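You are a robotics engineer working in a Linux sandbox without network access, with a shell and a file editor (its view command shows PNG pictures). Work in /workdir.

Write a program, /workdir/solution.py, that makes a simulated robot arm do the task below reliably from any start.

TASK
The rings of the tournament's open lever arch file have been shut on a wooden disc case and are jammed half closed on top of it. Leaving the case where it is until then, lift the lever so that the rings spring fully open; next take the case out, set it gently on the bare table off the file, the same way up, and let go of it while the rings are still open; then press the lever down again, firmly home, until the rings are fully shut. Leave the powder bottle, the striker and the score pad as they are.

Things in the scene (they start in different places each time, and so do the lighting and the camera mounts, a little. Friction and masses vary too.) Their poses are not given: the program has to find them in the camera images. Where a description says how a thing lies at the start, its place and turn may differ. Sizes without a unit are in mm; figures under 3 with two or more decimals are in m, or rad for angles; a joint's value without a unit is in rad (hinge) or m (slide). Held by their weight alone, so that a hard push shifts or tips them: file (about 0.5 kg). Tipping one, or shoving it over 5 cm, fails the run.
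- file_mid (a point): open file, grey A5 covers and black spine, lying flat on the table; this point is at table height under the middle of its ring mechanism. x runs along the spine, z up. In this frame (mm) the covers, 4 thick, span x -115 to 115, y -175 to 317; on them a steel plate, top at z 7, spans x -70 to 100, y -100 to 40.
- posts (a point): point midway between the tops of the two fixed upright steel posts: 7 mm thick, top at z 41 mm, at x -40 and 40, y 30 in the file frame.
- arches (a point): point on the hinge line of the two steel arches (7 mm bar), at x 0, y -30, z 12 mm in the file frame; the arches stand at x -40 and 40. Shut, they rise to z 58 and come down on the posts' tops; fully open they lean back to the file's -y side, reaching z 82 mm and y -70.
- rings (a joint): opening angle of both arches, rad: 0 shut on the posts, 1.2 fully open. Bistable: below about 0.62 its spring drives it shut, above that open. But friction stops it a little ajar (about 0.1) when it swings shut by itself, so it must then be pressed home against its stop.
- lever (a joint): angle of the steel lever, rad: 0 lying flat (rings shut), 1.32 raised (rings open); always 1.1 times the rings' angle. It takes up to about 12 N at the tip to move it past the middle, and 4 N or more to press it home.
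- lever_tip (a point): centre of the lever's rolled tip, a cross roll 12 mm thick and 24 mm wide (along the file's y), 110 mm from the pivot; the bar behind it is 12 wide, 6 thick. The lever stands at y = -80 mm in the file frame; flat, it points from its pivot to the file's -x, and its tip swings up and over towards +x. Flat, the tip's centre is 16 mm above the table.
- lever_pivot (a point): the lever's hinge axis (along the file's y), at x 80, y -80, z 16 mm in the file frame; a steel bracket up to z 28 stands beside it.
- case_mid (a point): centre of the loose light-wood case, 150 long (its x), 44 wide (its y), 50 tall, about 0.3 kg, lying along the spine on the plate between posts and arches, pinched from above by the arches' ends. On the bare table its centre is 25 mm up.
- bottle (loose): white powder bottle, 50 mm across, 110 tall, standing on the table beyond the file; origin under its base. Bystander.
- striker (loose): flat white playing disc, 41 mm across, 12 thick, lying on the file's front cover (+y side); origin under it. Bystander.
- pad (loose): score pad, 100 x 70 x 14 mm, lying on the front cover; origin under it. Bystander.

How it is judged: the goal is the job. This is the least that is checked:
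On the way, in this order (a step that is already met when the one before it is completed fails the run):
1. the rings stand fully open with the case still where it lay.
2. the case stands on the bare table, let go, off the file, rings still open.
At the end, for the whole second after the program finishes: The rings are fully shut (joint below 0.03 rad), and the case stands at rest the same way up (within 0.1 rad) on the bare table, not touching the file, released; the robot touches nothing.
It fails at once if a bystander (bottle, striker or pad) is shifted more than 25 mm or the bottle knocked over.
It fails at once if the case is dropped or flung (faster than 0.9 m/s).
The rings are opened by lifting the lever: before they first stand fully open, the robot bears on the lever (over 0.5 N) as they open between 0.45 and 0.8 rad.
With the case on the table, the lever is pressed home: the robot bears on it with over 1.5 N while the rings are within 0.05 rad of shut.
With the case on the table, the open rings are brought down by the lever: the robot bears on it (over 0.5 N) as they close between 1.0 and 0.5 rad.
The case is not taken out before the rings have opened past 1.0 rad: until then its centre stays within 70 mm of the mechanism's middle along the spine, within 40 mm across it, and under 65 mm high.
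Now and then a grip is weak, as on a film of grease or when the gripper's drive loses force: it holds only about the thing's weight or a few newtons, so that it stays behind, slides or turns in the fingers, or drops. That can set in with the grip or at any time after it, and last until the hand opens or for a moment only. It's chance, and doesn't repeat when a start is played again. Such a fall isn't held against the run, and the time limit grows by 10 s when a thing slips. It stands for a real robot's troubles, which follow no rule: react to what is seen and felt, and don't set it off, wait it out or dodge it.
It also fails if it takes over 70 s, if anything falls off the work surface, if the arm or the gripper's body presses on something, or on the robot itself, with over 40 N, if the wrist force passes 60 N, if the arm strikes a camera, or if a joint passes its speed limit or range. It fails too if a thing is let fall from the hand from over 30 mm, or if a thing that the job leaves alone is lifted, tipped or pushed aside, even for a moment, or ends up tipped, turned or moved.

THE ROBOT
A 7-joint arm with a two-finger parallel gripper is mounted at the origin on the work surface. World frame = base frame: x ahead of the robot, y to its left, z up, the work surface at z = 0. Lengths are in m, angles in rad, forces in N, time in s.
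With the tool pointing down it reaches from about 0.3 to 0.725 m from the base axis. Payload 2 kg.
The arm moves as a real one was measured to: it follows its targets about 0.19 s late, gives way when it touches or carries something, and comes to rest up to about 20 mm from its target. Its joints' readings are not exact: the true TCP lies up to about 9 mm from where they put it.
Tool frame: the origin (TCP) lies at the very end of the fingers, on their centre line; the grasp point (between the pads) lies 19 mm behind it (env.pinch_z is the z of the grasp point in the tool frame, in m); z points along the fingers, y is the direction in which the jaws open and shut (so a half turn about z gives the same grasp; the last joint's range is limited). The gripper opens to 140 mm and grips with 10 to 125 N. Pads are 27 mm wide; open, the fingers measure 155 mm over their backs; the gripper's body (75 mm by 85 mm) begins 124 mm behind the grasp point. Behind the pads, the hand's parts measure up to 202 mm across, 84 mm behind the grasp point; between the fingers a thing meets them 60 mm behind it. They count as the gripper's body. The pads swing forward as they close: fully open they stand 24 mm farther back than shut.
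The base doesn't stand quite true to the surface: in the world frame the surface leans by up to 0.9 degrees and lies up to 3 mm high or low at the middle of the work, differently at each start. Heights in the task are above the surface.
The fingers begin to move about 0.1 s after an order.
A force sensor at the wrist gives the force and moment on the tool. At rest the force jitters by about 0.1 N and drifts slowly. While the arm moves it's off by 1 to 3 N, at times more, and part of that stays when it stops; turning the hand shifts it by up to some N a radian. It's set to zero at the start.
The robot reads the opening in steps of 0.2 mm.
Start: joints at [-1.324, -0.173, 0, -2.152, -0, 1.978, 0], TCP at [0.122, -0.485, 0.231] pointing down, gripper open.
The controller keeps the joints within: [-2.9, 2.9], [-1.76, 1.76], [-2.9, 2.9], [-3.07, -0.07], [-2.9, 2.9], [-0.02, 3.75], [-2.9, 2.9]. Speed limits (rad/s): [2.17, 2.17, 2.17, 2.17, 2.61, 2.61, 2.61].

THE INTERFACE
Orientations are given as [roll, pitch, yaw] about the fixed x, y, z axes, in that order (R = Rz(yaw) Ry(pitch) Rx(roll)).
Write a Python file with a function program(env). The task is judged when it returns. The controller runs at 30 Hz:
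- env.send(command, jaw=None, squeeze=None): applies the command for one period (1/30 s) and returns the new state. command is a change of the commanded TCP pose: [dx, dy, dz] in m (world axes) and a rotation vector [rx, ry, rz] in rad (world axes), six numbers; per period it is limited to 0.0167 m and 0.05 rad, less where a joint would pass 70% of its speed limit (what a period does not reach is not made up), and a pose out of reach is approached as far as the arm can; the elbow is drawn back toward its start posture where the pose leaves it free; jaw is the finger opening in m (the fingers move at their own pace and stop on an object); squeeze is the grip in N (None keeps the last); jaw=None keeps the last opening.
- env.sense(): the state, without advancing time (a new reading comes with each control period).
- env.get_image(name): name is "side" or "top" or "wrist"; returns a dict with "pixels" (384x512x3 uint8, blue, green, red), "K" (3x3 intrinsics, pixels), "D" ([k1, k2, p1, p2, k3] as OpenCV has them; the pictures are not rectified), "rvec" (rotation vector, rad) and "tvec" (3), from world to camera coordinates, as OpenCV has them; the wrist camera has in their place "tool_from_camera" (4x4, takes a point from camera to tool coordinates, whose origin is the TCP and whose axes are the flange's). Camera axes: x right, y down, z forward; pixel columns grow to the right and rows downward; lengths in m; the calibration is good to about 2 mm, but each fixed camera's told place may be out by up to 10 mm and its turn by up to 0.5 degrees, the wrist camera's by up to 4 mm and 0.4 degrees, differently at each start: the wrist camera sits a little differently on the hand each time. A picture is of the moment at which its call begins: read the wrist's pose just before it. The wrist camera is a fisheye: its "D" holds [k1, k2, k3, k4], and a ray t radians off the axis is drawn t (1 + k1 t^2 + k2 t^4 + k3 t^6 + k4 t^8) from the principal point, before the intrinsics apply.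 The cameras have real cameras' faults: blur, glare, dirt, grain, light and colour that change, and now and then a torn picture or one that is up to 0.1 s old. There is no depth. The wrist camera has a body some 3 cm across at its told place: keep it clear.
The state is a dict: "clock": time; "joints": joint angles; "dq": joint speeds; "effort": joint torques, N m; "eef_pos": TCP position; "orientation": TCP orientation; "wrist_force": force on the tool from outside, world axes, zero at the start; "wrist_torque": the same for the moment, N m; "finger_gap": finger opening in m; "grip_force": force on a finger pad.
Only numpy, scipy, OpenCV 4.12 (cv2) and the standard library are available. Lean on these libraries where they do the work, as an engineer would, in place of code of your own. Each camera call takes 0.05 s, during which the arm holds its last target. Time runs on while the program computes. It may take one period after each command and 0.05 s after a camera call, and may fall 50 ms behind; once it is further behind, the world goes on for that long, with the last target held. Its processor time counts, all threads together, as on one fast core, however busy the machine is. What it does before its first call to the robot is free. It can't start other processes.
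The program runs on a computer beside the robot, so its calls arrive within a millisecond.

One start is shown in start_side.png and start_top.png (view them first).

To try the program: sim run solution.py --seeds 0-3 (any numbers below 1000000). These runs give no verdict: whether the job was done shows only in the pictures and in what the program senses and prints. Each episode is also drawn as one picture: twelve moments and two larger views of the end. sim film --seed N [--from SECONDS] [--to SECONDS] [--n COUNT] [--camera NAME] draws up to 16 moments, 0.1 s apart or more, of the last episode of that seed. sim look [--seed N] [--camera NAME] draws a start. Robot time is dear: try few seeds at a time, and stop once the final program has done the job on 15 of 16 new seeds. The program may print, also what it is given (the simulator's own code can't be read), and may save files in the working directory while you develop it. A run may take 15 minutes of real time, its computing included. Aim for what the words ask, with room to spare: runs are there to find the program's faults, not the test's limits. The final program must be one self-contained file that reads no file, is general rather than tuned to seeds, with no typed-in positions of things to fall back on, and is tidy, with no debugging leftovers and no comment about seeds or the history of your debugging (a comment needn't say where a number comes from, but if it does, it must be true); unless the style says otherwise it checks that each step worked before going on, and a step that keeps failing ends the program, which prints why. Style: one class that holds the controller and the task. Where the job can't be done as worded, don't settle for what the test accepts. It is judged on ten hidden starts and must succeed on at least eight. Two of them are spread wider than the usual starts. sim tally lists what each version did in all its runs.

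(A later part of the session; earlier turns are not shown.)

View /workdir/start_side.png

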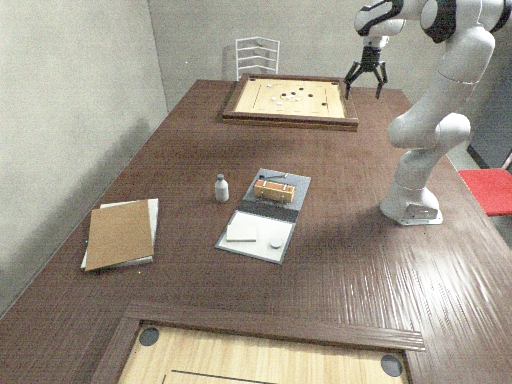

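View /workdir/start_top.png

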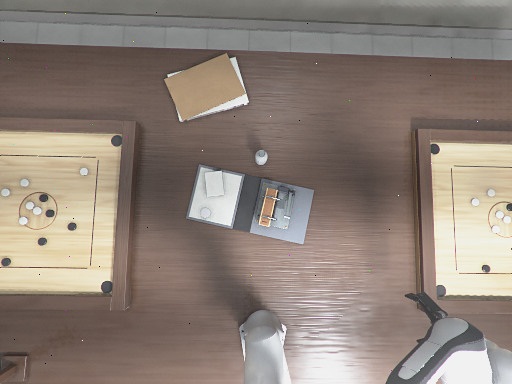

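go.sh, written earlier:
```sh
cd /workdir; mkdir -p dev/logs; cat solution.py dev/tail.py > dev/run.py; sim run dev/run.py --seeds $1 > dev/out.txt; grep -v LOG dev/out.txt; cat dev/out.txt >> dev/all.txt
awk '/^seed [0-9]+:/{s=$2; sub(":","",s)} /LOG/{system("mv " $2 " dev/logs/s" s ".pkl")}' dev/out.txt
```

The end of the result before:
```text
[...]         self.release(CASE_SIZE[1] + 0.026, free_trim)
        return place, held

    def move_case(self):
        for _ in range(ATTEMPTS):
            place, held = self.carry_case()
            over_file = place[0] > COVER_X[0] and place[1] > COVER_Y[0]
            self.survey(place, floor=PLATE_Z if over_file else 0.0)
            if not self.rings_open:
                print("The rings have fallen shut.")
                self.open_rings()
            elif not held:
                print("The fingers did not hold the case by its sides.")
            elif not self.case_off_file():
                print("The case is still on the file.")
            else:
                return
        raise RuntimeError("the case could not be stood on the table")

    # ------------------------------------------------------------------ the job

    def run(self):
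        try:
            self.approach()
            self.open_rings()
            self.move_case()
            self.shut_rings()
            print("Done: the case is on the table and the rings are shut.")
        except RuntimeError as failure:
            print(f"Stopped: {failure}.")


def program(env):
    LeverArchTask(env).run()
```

```bash
cd /workdir; md5sum solution.py; bash dev/go.sh 1000-1005 | grep -v -e heldz -e drawn -e release; python3 dev/st.py 1000 1001 1002 1003 1004 1005
```

```text
f1e2a4f81d236f8de950cbaef0617b50  solution.py
seed 1000: ran (47.33 s, 0.27 s of it while the program computed)
  peaks (forces smoothed over 0.04 s; joint_speed as a share of its limit): {'wrist_N': 18.01, 'joint_speed': 0.6}
  printed:
      3.3 cam 7 [-0.5  0.   0. ]
      5.1 file [465.4  95.4  -0.3] [-1.1 -1.2 -8.8] case [-7.1  1.9 32. ] 0.8 open False [1.0, ('m', 0.77), 0.97, 1.0]
     15.3 file [462.8  91.9   0.2] [-1.  -1.4 -8.8] case [-7.2  1.9 32. ] 0.9 open True [1.0, ('m', 0.85), 1.0, 1.0]
     26.9   stopped at [ -47.7 -242.4   14.6] [-0.9  0.8  3.6] 42.3
     31.0 file [462.6  91.8   0.2] [-1.2 -1.2 -8.8] case [ -46.9 -245.3   24.9] -1.0 open True [1.0, ('m', 0.72), 0.88, 0.95]
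     42.5   stopped at [-29.5 -78.5  19.9] [-4.5  0.8  9.8] 0.0
     42.8 press [-29.5 -78.5  19.9] [-6.   1.6 12.4]
     45.8 file [462.5  92.    0.1] [-1.1 -1.3 -8.8] case [ -46.9 -245.3   24.9] -1.0 open False [1.0]
    Done: the case is on the table and the rings are shut.
seed 1001: ran (46.73 s, 0.23 s of it while the program computed)
  peaks (forces smoothed over 0.04 s; joint_speed as a share of its limit): {'wrist_N': 19.22, 'joint_speed': 0.61}
  printed:
      3.0 cam 7 [-2.5  2.5  0. ]
      4.8 file [ 555.7 -106.7   -0.8] [ -0.3  -0.3 -18.4] case [10.8  1.2 32. ] -0.2 open False [1.0, ('m', 0.78), 0.94, 0.94]
     14.7 file [ 552.3 -109.1   -0.6] [ -0.4  -0.5 -18.2] case [10.7  1.1 32. ] -0.2 open True [1.0, ('m', 0.85), 0.97, 0.94]
     25.6   stopped at [-224.5   81.4   20.4] [-1.6 -0.2  2.7] 42.5
     29.8 file [ 552.3 -108.7   -0.3] [ -0.5  -0.3 -18.2] case [-225.    74.7   25. ] -0.6 open True [1.0, ('m', 0.87), 0.9, 1.0]
     41.9   stopped at [-27.4 -80.2  21.8] [-2.6  1.3 10.6] 0.0
     42.2 press [-27.4 -80.2  21.7] [-2.6  1.7 10.7]
     45.2 file [ 552.3 -108.9   -0.7] [ -0.4  -0.3 -18.2] case [-225.    74.7   25. ] -0.6 open False [1.0]
    Done: the case is on the table and the rings are shut.
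seed 1002: ran (46.47 s, 0.23 s of it while the program computed)
  peaks (forces smoothed over 0.04 s; joint_speed as a share of its limit): {'wrist_N': 17.53, 'joint_speed': 0.64}
  printed:
      2.9 cam 7 [-1.5  0.5  0. ]
      4.7 file [ 537.6 -109.5    7.5] [ -1.2  -1.3 -28.7] case [-4.7  1.3 32. ] -0.7 open False [1.0, ('m', 0.79), 0.97, 1.0]
     14.8 file [ 535.5 -112.3    7.9] [ -1.1  -1.1 -28.1] case [-4.7  1.3 32. ] -0.7 open True [1.0, ('m', 0.87), 0.97, 0.97]
     25.6   stopped at [-224.7   82.6   20.6] [-1.2  0.4  3.8] 42.3
     29.8 file [ 535.5 -112.3    7.9] [ -1.2  -1.2 -28. ] case [-223.8   76.6   25.1] -1.9 open True [1.0, ('m', 0.85), 0.75, 0.82]
     41.6   stopped at [-29.2 -79.5  17.9] [-4.3  2.5 11.8] 0.0
     41.8 press [-29.2 -79.5  17.8] [-4.3  2.8 11.3]
     44.9 file [ 535.5 -112.1    7.7] [ -1.2  -1.2 -28. ] case [-223.8   76.6   25.1] -1.9 open False [1.0]
    Done: the case is on the table and the rings are shut.
seed 1003: ran (55.27 s, 0.23 s of it while the program computed)
  peaks (forces smoothed over 0.04 s; joint_speed as a share of its limit): {'wrist_N': 19.05, 'joint_speed': 0.61}
  printed:
      3.2 cam 7 [-1.5  0.5  0. ]
      5.0 file [556.3 -19.6   2.4] [-0.8 -0.8 -9.5] case [ 6.   1.3 32. ] -0.0 open False [1.0, ('m', 0.82), 0.94, 0.97]
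     14.9 file [553.4 -22.7   2.9] [-0.9 -0.6 -9.4] case [ 5.5  0.8 32. ] 0.3 open True [1.0, ('m', 0.88), 0.94, 0.94]
     19.8   stopped at [ 8.3  0.4 59.1] [-0.5  0.2 -1.6] 31.8
     23.1 file [553.3 -23.    2.3] [-0.8 -0.6 -9.4] case [ 6.7  3.9 32. ] -0.0 open True [1.0, ('m', 0.88), 1.0, 1.0]
    The fingers did not hold the case by its sides.
     34.2   stopped at [-224.2   82.2   19.8] [-2.8 -1.   4.6] 42.5
     38.4 file [553.3 -23.2   2.3] [-0.8 -0.6 -9.4] case [-223.6   74.5   25.1] -0.8 open True [1.0, ('m', 0.81), 0.95, 1.0]
     50.4   stopped at [-27.7 -80.   20.9] [-3.1  1.3 11.6] 0.0
     50.7 press [-27.8 -80.   20.8] [-3.1  1.5 11.4]
     53.7 file [553.4 -23.    2.4] [-0.8 -0.6 -9.4] case [-223.6   74.5   25.1] -0.8 open False [1.0]
    Done: the case is on the table and the rings are shut.
seed 1004: ran (46.96 s, 0.19 s of it while the program computed)
  peaks (forces smoothed over 0.04 s; joint_speed as a share of its limit): {'wrist_N': 18.76, 'joint_speed': 0.62}
  printed:
      3.2 cam 7 [-3.5  0.5  0. ]
      5.0 file [577.4  -5.4   4.4] [-0.  -1.1 -4.4] case [ 2.4  1.6 32. ] 0.4 open False [1.0, ('m', 0.87), 1.0, 0.94]
     15.0 file [574.5  -7.9   4.5] [-0.  -1.3 -3.9] case [ 2.7  2.1 32. ] 0.2 open True [1.0, ('m', 0.93), 0.94, 0.91]
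     25.6   stopped at [-225.5   80.6   19.5] [-1.9 -0.2  4.7] 42.3
     29.8 file [574.4  -7.6   4.7] [-0.2 -1.2 -3.9] case [-226.2   73.8   25.2] -1.1 open True [1.0, ('m', 0.89), 0.65, 0.72]
     42.1   stopped at [-28.6 -80.5  18. ] [-4.1  1.5 10.6] -0.0
     42.4 press [-28.6 -80.5  17.9] [-3.9  1.6 10.6]
     45.5 file [574.4  -8.1   4.1] [ 0.1 -1.4 -3.9] case [-226.2   73.8   25.2] -1.1 open False [1.0]
    Done: the case is on the table and the rings are shut.
seed 1005: ran (48.17 s, 0.2 s of it while the program computed)
  peaks (forces smoothed over 0.04 s; joint_speed as a share of its limit): {'wrist_N': 19.08, 'joint_speed': 0.62}
  printed:
      3.5 cam 7 [2.  0.5 0. ]
      5.3 file [598.4  98.8   3.4] [-0.3 -0.5  2.9] case [ 7.5  2.2 32. ] -0.3 open False [1.0, ('m', 0.89), 0.94, 0.94]
     15.1 file [595.9  95.1   3.4] [-0.4 -0.3  3.2] case [ 7.2  2.3 32. ] -0.2 open True [1.0, ('m', 0.95), 0.94, 0.94]
     26.3   stopped at [-223.    81.5   18.2] [-1.4 -0.8  2.8] 42.3
     30.5 file [595.7  94.6   3.4] [-0.3 -0.5  3.1] case [-223.3   76.7   25.1] -1.3 open True [1.0, ('m', 0.88), 0.97, 1.0]
     43.3   stopped at [-28.9 -80.3  19.1] [-4.2  0.  10.8] 0.0
     43.6 press [-28.9 -80.3  19. ] [-4.1  0.2 10.1]
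     46.7 file [595.7  95.    3.4] [-0.4 -0.3  3.2] case [-223.3   76.7   25.1] -1.3 open False [1.0]
    Done: the case is on the table and the rings are shut.
6 run
1000 q4min -2.94 q4max -2.15 q2 -0.58..0.04 q6max 3.00 |q7| 0.45 rmin 0.367 liftF -9.5 snag 1.8
1001 q4min -2.84 q4max -1.71 q2 -0.55..0.37 q6max 2.95 |q7| 0.43 rmin 0.362 liftF -9.7 snag 1.7
1002 q4min -2.79 q4max -1.86 q2 -0.50..0.25 q6max 2.95 |q7| 0.72 rmin 0.378 liftF -9.4 snag 1.5
1003 q4min -2.86 q4max -1.76 q2 -0.58..0.33 q6max 2.96 |q7| 0.45 rmin 0.353 liftF -9.1 snag 1.5
1004 q4min -2.85 q4max -1.66 q2 -0.58..0.39 q6max 2.94 |q7| 0.31 rmin 0.362 liftF -10.2 snag 1.4
1005 q4min -2.72 q4max -1.50 q2 -0.43..0.49 q6max 2.90 |q7| 0.38 rmin 0.398 liftF -9.6 snag 1.1
```

```bash
cd /workdir; bash dev/go.sh 1006-1012 | grep -v -e heldz -e drawn -e release -e peaks -e printed; grep peaks dev/out.txt | cut -d: -f2-; sim run solution.py --seeds 1013-1015; python3 dev/st.py $(seq 1000 1012) | tail -7
python3 - <<'E'
import cv2,glob,numpy as np
o=[]
for s in range(1000,1016):
    a=cv2.imread(glob.glob(f'pics/film_*_{s}.png')[0])[730:960,170:430];a=cv2.resize(a,None,fx=1.8,fy=1.8,interpolation=2);cv2.putText(a,str(s),(5,25),0,.8,(0,255,0),2);o.append(a)
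cv2.imwrite('dev/m2.png',np.vstack([np.hstack(o[i:i+4]) for i in range(0,16,4)]))
E
```

View /workdir/dev/m2.png

```text
seed 1006: ran (46.89 s, 0.23 s of it while the program computed)
      3.4 cam 7 [ 3.  -1.5  0. ]
      5.3 file [601.2  56.2   0.8] [  0.1  -1.1 -10. ] case [ 6.6  0.8 32. ] -0.4 open False [1.0, ('m', 0.8), 0.94, 0.94]
     15.0 file [599.1  52.4   0.8] [ 0.1 -1.1 -9.7] case [ 6.4  1.  32. ] -0.2 open True [1.0, ('m', 0.83), 0.94, 0.94]
     26.0   stopped at [-224.8   81.4   18.9] [-0.5 -0.2  2.9] 42.7
     30.2 file [599.   52.2   0.6] [ 0.1 -1.  -9.7] case [-224.5   76.4   25.2] -1.0 open True [1.0, ('m', 0.84), 0.85, 1.0]
     42.1   stopped at [-26.7 -79.8  24.6] [-2.   1.8 10.3] 0.0
     42.4 press [-26.8 -79.9  24.6] [-1.8  1.6 10.4]
     45.4 file [599.   52.4   0.6] [ 0.1 -1.1 -9.7] case [-224.5   76.4   25.2] -1.0 open False [1.0]
    Done: the case is on the table and the rings are shut.
seed 1007: ran (48.99 s, 0.23 s of it while the program computed)
      3.0 cam 7 [ 2.5 -2.   0. ]
      4.9 file [493.9 -23.2  -0. ] [-1.3 -0.9 -1.7] case [ 1.  2. 32.] -0.8 open False [1.0, ('m', 0.87), 1.0, 0.97]
     15.2 file [492.9 -25.8  -0.1] [-1.  -0.8 -1.5] case [ 0.8  2.8 32. ] -0.7 open True [1.0, ('m', 0.91), 0.94, 0.94]
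     27.9   stopped at [-138.5 -243.6   13.3] [-0.6  0.2  3.2] 42.5
     32.2 file [492.5 -25.9  -0. ] [-1.2 -1.2 -1.5] case [-139.  -247.3   24.9] -0.3 open True [1.0, ('m', 0.81), 0.9, 0.95]
     44.2   stopped at [-27.8 -79.5  21.8] [-3.8  1.1 12.6] -0.0
     44.5 press [-27.8 -79.5  21.8] [-3.6  1.2 12.3]
     47.5 file [492.8 -25.4   0.4] [-1.3 -0.9 -1.5] case [-139.  -247.3   24.9] -0.3 open False [1.0]
    Done: the case is on the table and the rings are shut.
seed 1008: ran (47.23 s, 0.23 s of it while the program computed)
      2.9 cam 7 [ 0.  -1.5  0. ]
      4.7 file [432.5 -60.5   5.4] [-0.7 -1.3  3.3] case [11.4  2.  32. ] -1.0 open False [1.0, ('m', 0.72), 0.78, 0.84]
     14.9 file [432.  -62.9   5.2] [-0.7 -1.1  3.7] case [11.2  2.1 32. ] -1.0 open True [0.98, ('m', 0.8), 0.91, 0.94]
     26.6   stopped at [ -49.9 -242.6   12. ] [-1.   0.6  4.1] 42.3
     30.7 file [431.6 -63.8   5.1] [-0.6 -1.4  3.7] case [ -47.6 -247.2   24.9] -0.1 open True [1.0, ('m', 0.68), 0.8, 0.88]
     42.5   stopped at [-29.4 -80.2  17.8] [-5.3  1.1 11.1] -0.0
     42.8 press [-29.4 -80.2  17.8] [-6.   1.5 12.3]
     45.7 file [432.4 -64.7   4.7] [-0.5 -1.5  3.7] case [ -47.6 -247.2   24.9] -0.1 open False [1.0]
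    Done: the case is on the table and the rings are shut.
seed 1009: ran (47.37 s, 0.2 s of it while the program computed)
      3.2 cam 7 [-2. -2.  0.]
      5.0 file [616.9 -67.8   0.7] [ -0.3  -1.3 -10.9] case [ 6.9  1.4 32. ] -0.3 open False [1.0, ('m', 0.88), 0.94, 0.94]
     14.7 file [612.9 -70.5   0.8] [ -0.2  -1.3 -11. ] case [ 6.9  1.8 32. ] -0.1 open True [1.0, ('m', 0.94), 0.94, 0.94]
     25.5   stopped at [-224.9   79.9   20.8] [-1.9  0.2  3.4] 42.5
     29.7 file [612.7 -70.3   0.9] [ -0.3  -1.1 -11. ] case [-225.2   73.5   25.1] -1.0 open True [1.0, ('m', 0.92), 0.6, 0.72]
     42.5   stopped at [-27.6 -80.4  22.1] [-3.   1.8 10.6] 0.0
     42.8 press [-27.7 -80.4  22. ] [-2.5  1.6 10.1]
     45.8 file [612.8 -70.4   0.7] [ -0.2  -1.3 -11. ] case [-225.2   73.5   25.1] -1.0 open False [1.0]
    Done: the case is on the table and the rings are shut.
seed 1010: ran (46.63 s, 0.2 s of it while the program computed)
      2.9 cam 7 [1.  1.5 0. ]
      4.7 file [465.4 -41.1   0.3] [-0.6 -0.5 -2. ] case [ 7.3  1.8 32. ] 0.1 open False [1.0, ('m', 0.73), 0.94, 0.94]
     14.9 file [464.1 -43.9   0.2] [-0.5 -0.6 -1.6] case [ 7.5  2.2 32. ] 0.2 open True [1.0, ('m', 0.76), 0.94, 0.94]
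     26.4   stopped at [ -49.7 -242.5   12.8] [-1.2  1.1  4.1] 42.7
     30.5 file [463.9 -43.8   0.5] [-0.7 -0.6 -1.6] case [ -49.  -207.4   25.1] -0.8 open True [1.0, ('m', 0.76), 0.4, 0.35]
     41.9   stopped at [-28.2 -80.   23.4] [-3.7  1.9 11.5] -0.0
     42.2 press [-28.3 -80.   23.4] [-4.2  1.9 12.3]
     45.1 file [464.1 -43.9   0.3] [-0.6 -0.6 -1.5] case [ -49.  -207.4   25.1] -0.8 open False [1.0]
    Done: the case is on the table and the rings are shut.
seed 1011: ran (50.43 s, 0.2 s of it while the program computed)
      3.0 cam 7 [-1.5 -0.5  0. ]
      4.8 file [552.6 -83.2   2.3] [  0.2  -1.  -31.3] case [-8.  28.6 32. ] -84.0 open False [1.0, ('m', 0.76), 1.0, 1.0]
     15.5 file [548.  -84.    2.5] [  0.1  -0.7 -31.7] case [-7.3 28.4 32. ] -83.9 open True [1.0, ('m', 0.74), 1.0, 0.97]
     29.5   stopped at [-193.5   81.9   18.1] [-1.5 -0.   3.1] 42.5
     33.6 file [547.7 -84.4   2.3] [  0.2  -1.  -31.7] case [-225.    78.4   25.2] -0.2 open True [1.0, ('m', 0.72), 0.82, 1.0]
     45.7   stopped at [-28.5 -80.   22.6] [-4.1  2.8 11.7] -0.0
     45.9 press [-28.6 -80.   22.6] [-3.6  2.7 11.4]
     48.9 file [547.8 -84.5   2.3] [  0.2  -0.8 -31.7] case [-225.    78.4   25.2] -0.2 open False [1.0]
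    Done: the case is on the table and the rings are shut.
seed 1012: ran (48.04 s, 0.17 s of it while the program computed)
      3.2 cam 7 [-2.5 -3.5  0. ]
      5.0 file [506.5  15.9   6.5] [-1.8  0.1 33.7] case [-0.8  1.3 32. ] -1.0 open False [1.0, ('m', 0.79), 0.97, 0.97]
     14.8 file [505.6  15.    6.6] [-1.7  0.2 33.3] case [-0.7  1.9 32. ] -0.8 open True [1.0, ('m', 0.84), 0.97, 0.97]
     26.3   stopped at [-224.8  -40.7   14.9] [-1.2  0.7  3.3] 42.5
     30.4 file [505.5  15.3   7. ] [-1.8  0.1 33.4] case [-224.8  -45.9   24.9] 0.9 open True [1.0, ('m', 0.85), 0.95, 0.95]
     43.3   stopped at [-29.2 -79.8  18.8] [-4.6  0.7 11. ] -0.0
     43.6 press [-29.2 -79.8  18.8] [-4.3  0.7 10.6]
     46.5 file [505.9  15.    6.3] [-1.6  0.  33.4] case [-224.8  -45.9   24.9] 0.9 open False [1.0]
    Done: the case is on the table and the rings are shut.
7 run
 {'wrist_N': 18.7, 'joint_speed': 0.64}
 {'wrist_N': 18.46, 'joint_speed': 0.54}
 {'wrist_N': 17.9, 'joint_speed': 0.49}
 {'wrist_N': 18.92, 'joint_speed': 0.64}
 {'wrist_N': 18.28, 'joint_speed': 0.49}
 {'wrist_N': 18.09, 'joint_speed': 0.65}
 {'wrist_N': 18.03, 'joint_speed': 0.42}
seed 1013: ran (46.17 s, 0.13 s of it while the program computed)
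  peaks (forces smoothed over 0.04 s; joint_speed as a share of its limit): {'wrist_N': 18.95, 'joint_speed': 0.6}
  printed:
    Done: the case is on the table and the rings are shut.
seed 1014: ran (47.14 s, 0.14 s of it while the program computed)
  peaks (forces smoothed over 0.04 s; joint_speed as a share of its limit): {'wrist_N': 18.85, 'joint_speed': 0.55}
  printed:
    Done: the case is on the table and the rings are shut.
seed 1015: ran (46.99 s, 0.12 s of it while the program computed)
  peaks (forces smoothed over 0.04 s; joint_speed as a share of its limit): {'wrist_N': 17.32, 'joint_speed': 0.41}
  printed:
    Done: the case is on the table and the rings are shut.
seed 1013 drawn, picture: /workdir/pics/film_31_1013.png
seed 1014 drawn, picture: /workdir/pics/film_31_1014.png
seed 1015 drawn, picture: /workdir/pics/film_31_1015.png
3 run
1006 q4min -2.66 q4max -1.62 q2 -0.39..0.42 q6max 2.93 |q7| 0.62 rmin 0.422 liftF -9.8 snag 1.0
1007 q4min -2.87 q4max -1.98 q2 -0.42..0.17 q6max 3.00 |q7| 0.60 rmin 0.353 liftF -9.9 snag 1.3
1008 q4min -2.90 q4max -2.15 q2 -0.49..0.12 q6max 2.95 |q7| 0.75 rmin 0.380 liftF -9.7 snag 1.0
1009 q4min -2.72 q4max -1.45 q2 -0.42..0.52 q6max 2.92 |q7| 0.34 rmin 0.407 liftF -10.0 snag 1.9
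1010 q4min -2.85 q4max -2.06 q2 -0.44..0.12 q6max 2.98 |q7| 0.60 rmin 0.405 liftF -9.0 snag 0.8
1011 q4min -2.70 q4max -1.43 q2 -0.34..0.53 q6max 3.01 |q7| 1.94 rmin 0.431 liftF -10.3 snag 1.3
1012 q4min -2.90 q4max -1.84 q2 -0.58..0.27 q6max 2.75 |q7| 1.18 rmin 0.341 liftF -9.6 snag 2.2
```

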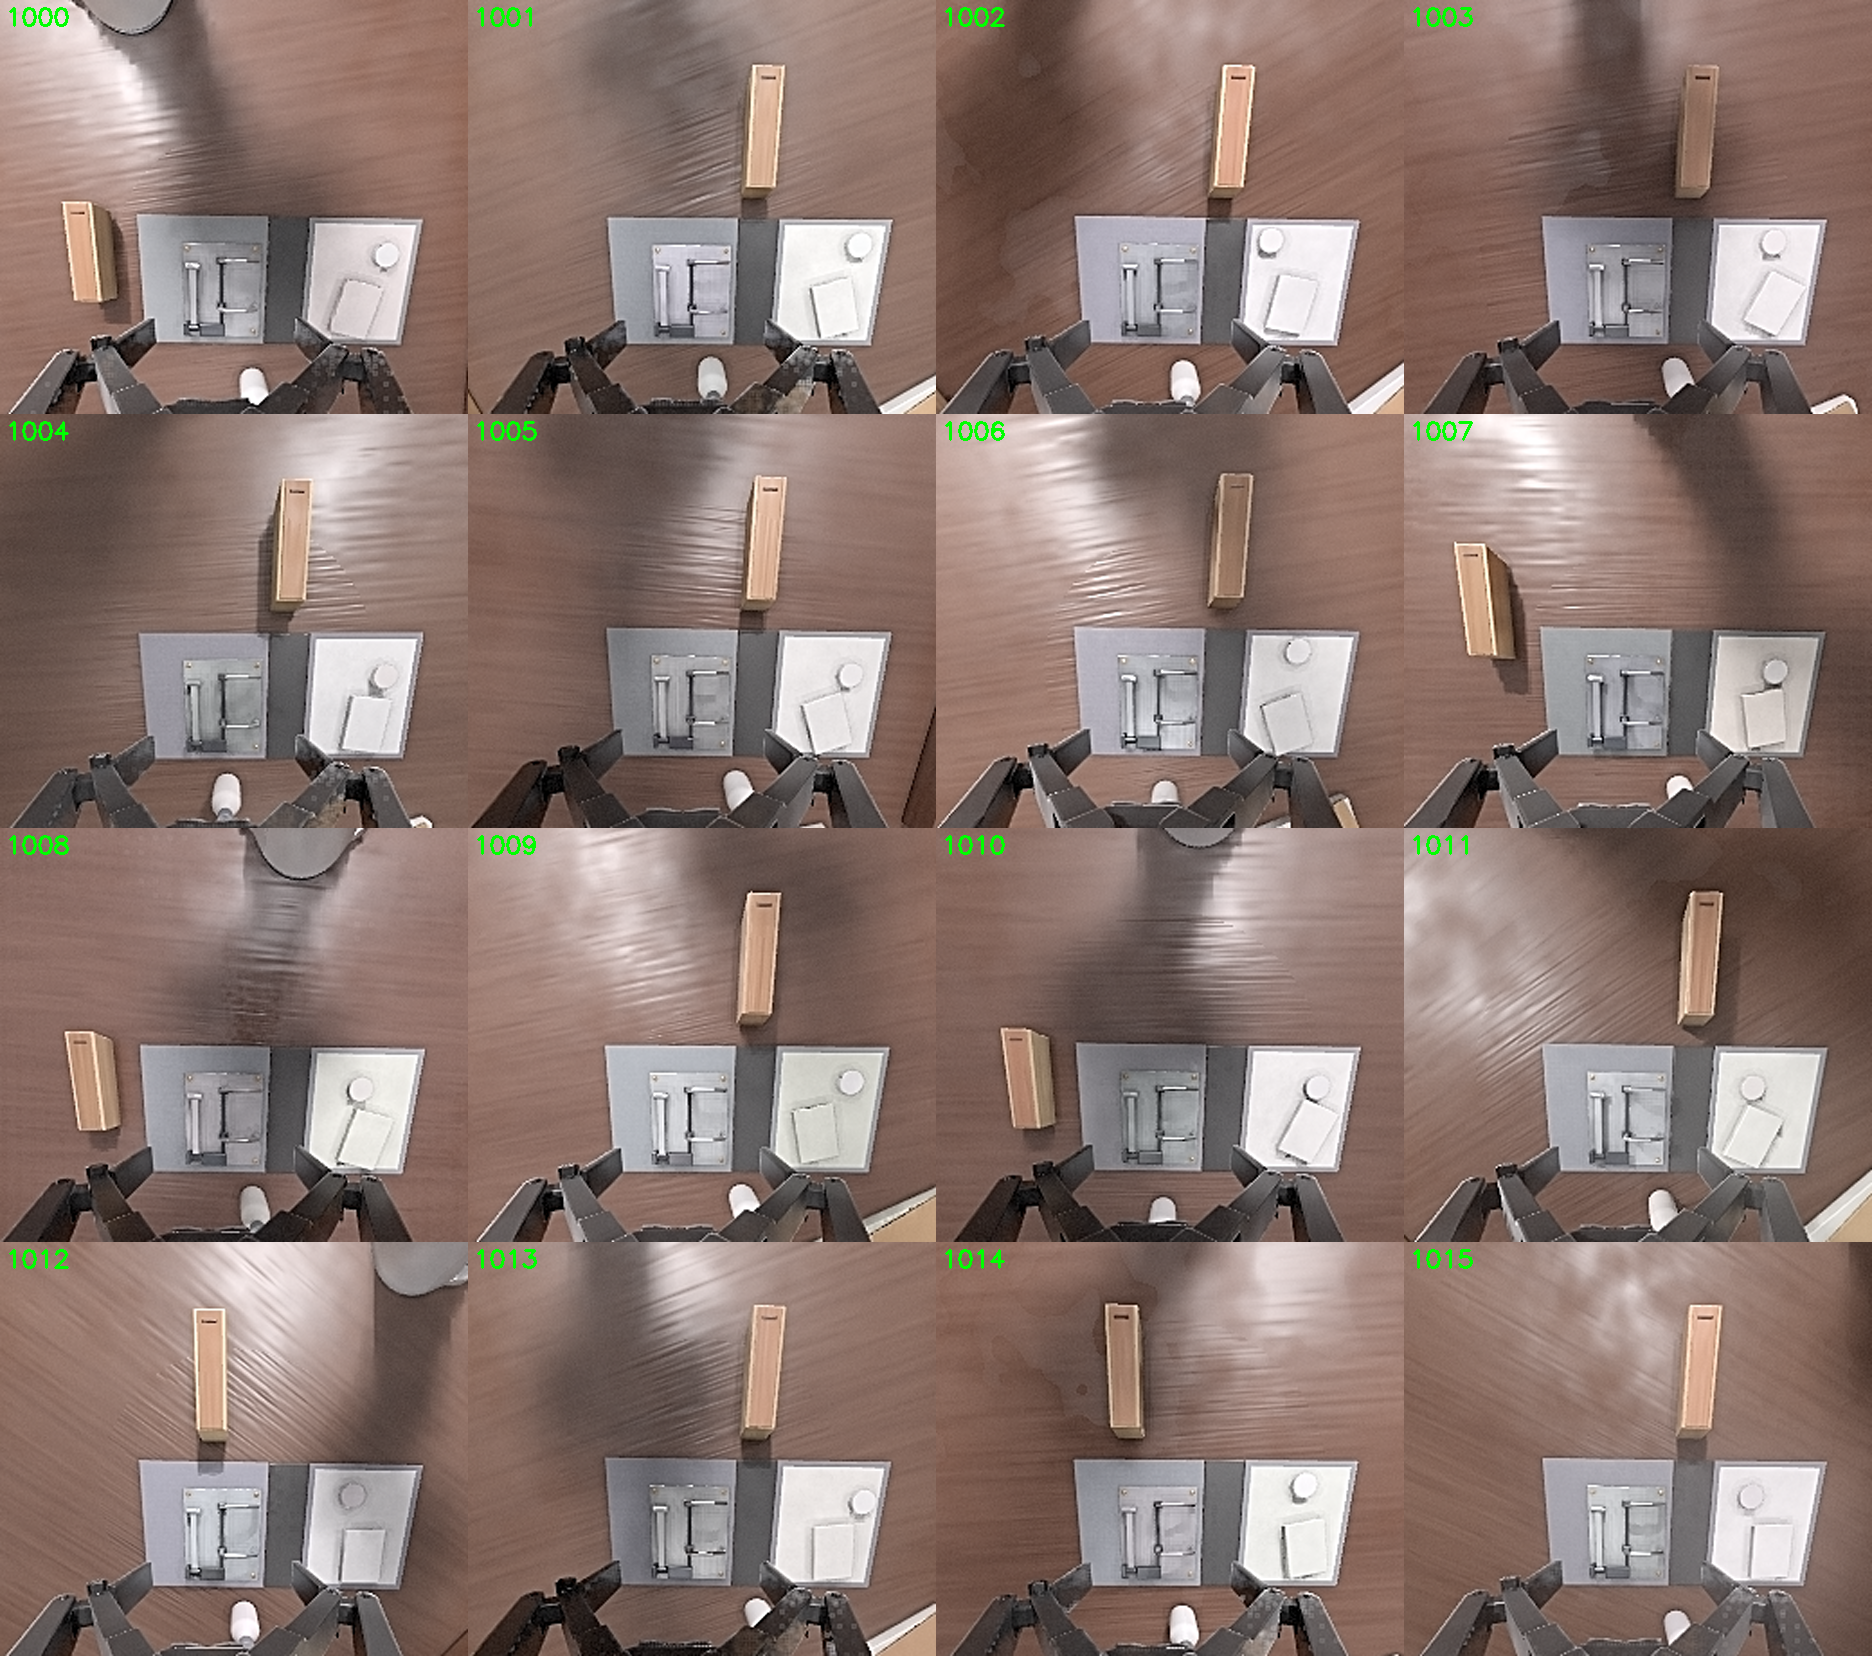

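```bash
cd /workdir; md5sum solution.py; grep -n "print(\|open(" solution.py; sim tally
```

```text
f1e2a4f81d236f8de950cbaef0617b50  solution.py
402:    def sees_rings_open(self, view):
455:                self.rings_open = self.sees_rings_open(view)
540:            print("The lever's roll slipped from its place in the fingers.")
552:            print("The rings are not open yet.")
574:            print("The lever is not home yet.")
710:                print("The rings have fallen shut.")
713:                print("The fingers did not hold the case by its sides.")
715:                print("The case is still on the file.")
728:            print("Done: the case is on the table and the rings are shut.")
730:            print(f"Stopped: {failure}.")
version 1, dev/explore.py: 1 runs, on seeds 0; peak wrist force 2 N, highest fall 0 mm, largest shift of a thing to be left alone 0 mm
version 2, dev/run.py: 1 runs, on seeds 0; peak wrist force 13 N, highest fall 0 mm, largest shift of a thing to be left alone 172 mm
version 3, dev/exp2.py: 1 runs, on seeds 1; peak wrist force 17 N, highest fall 0 mm, largest shift of a thing to be left alone 8 mm
version 4, dev/run.py: 1 runs, on seeds 0; peak wrist force 18 N, highest fall 0 mm, largest shift of a thing to be left alone 4 mm
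version 5, dev/run.py: 4 runs, on seeds 2,6,18,30; peak wrist force 20 N, highest fall 0 mm, largest shift of a thing to be left alone 11 mm
version 6, dev/run.py: 5 runs, on seeds 41,60,63,68,137; peak wrist force 18 N, highest fall 0 mm, largest shift of a thing to be left alone 5 mm
version 7, dev/run.py: 1 runs, on seeds 8; peak wrist force 19 N, highest fall 18 mm, largest shift of a thing to be left alone 9 mm
version 8, dev/run.py: 1 runs, on seeds 91; peak wrist force 18 N, highest fall 11 mm, largest shift of a thing to be left alone 5 mm
version 9, dev/run.py: 13 runs, on seeds 1000-1012; peak wrist force 19 N, highest fall 2 mm, largest shift of a thing to be left alone 5 mm
version 10, solution.py as it stands: 3 runs, on seeds 1013-1015; peak wrist force 19 N, highest fall 0 mm, largest shift of a thing to be left alone 4 mm
```

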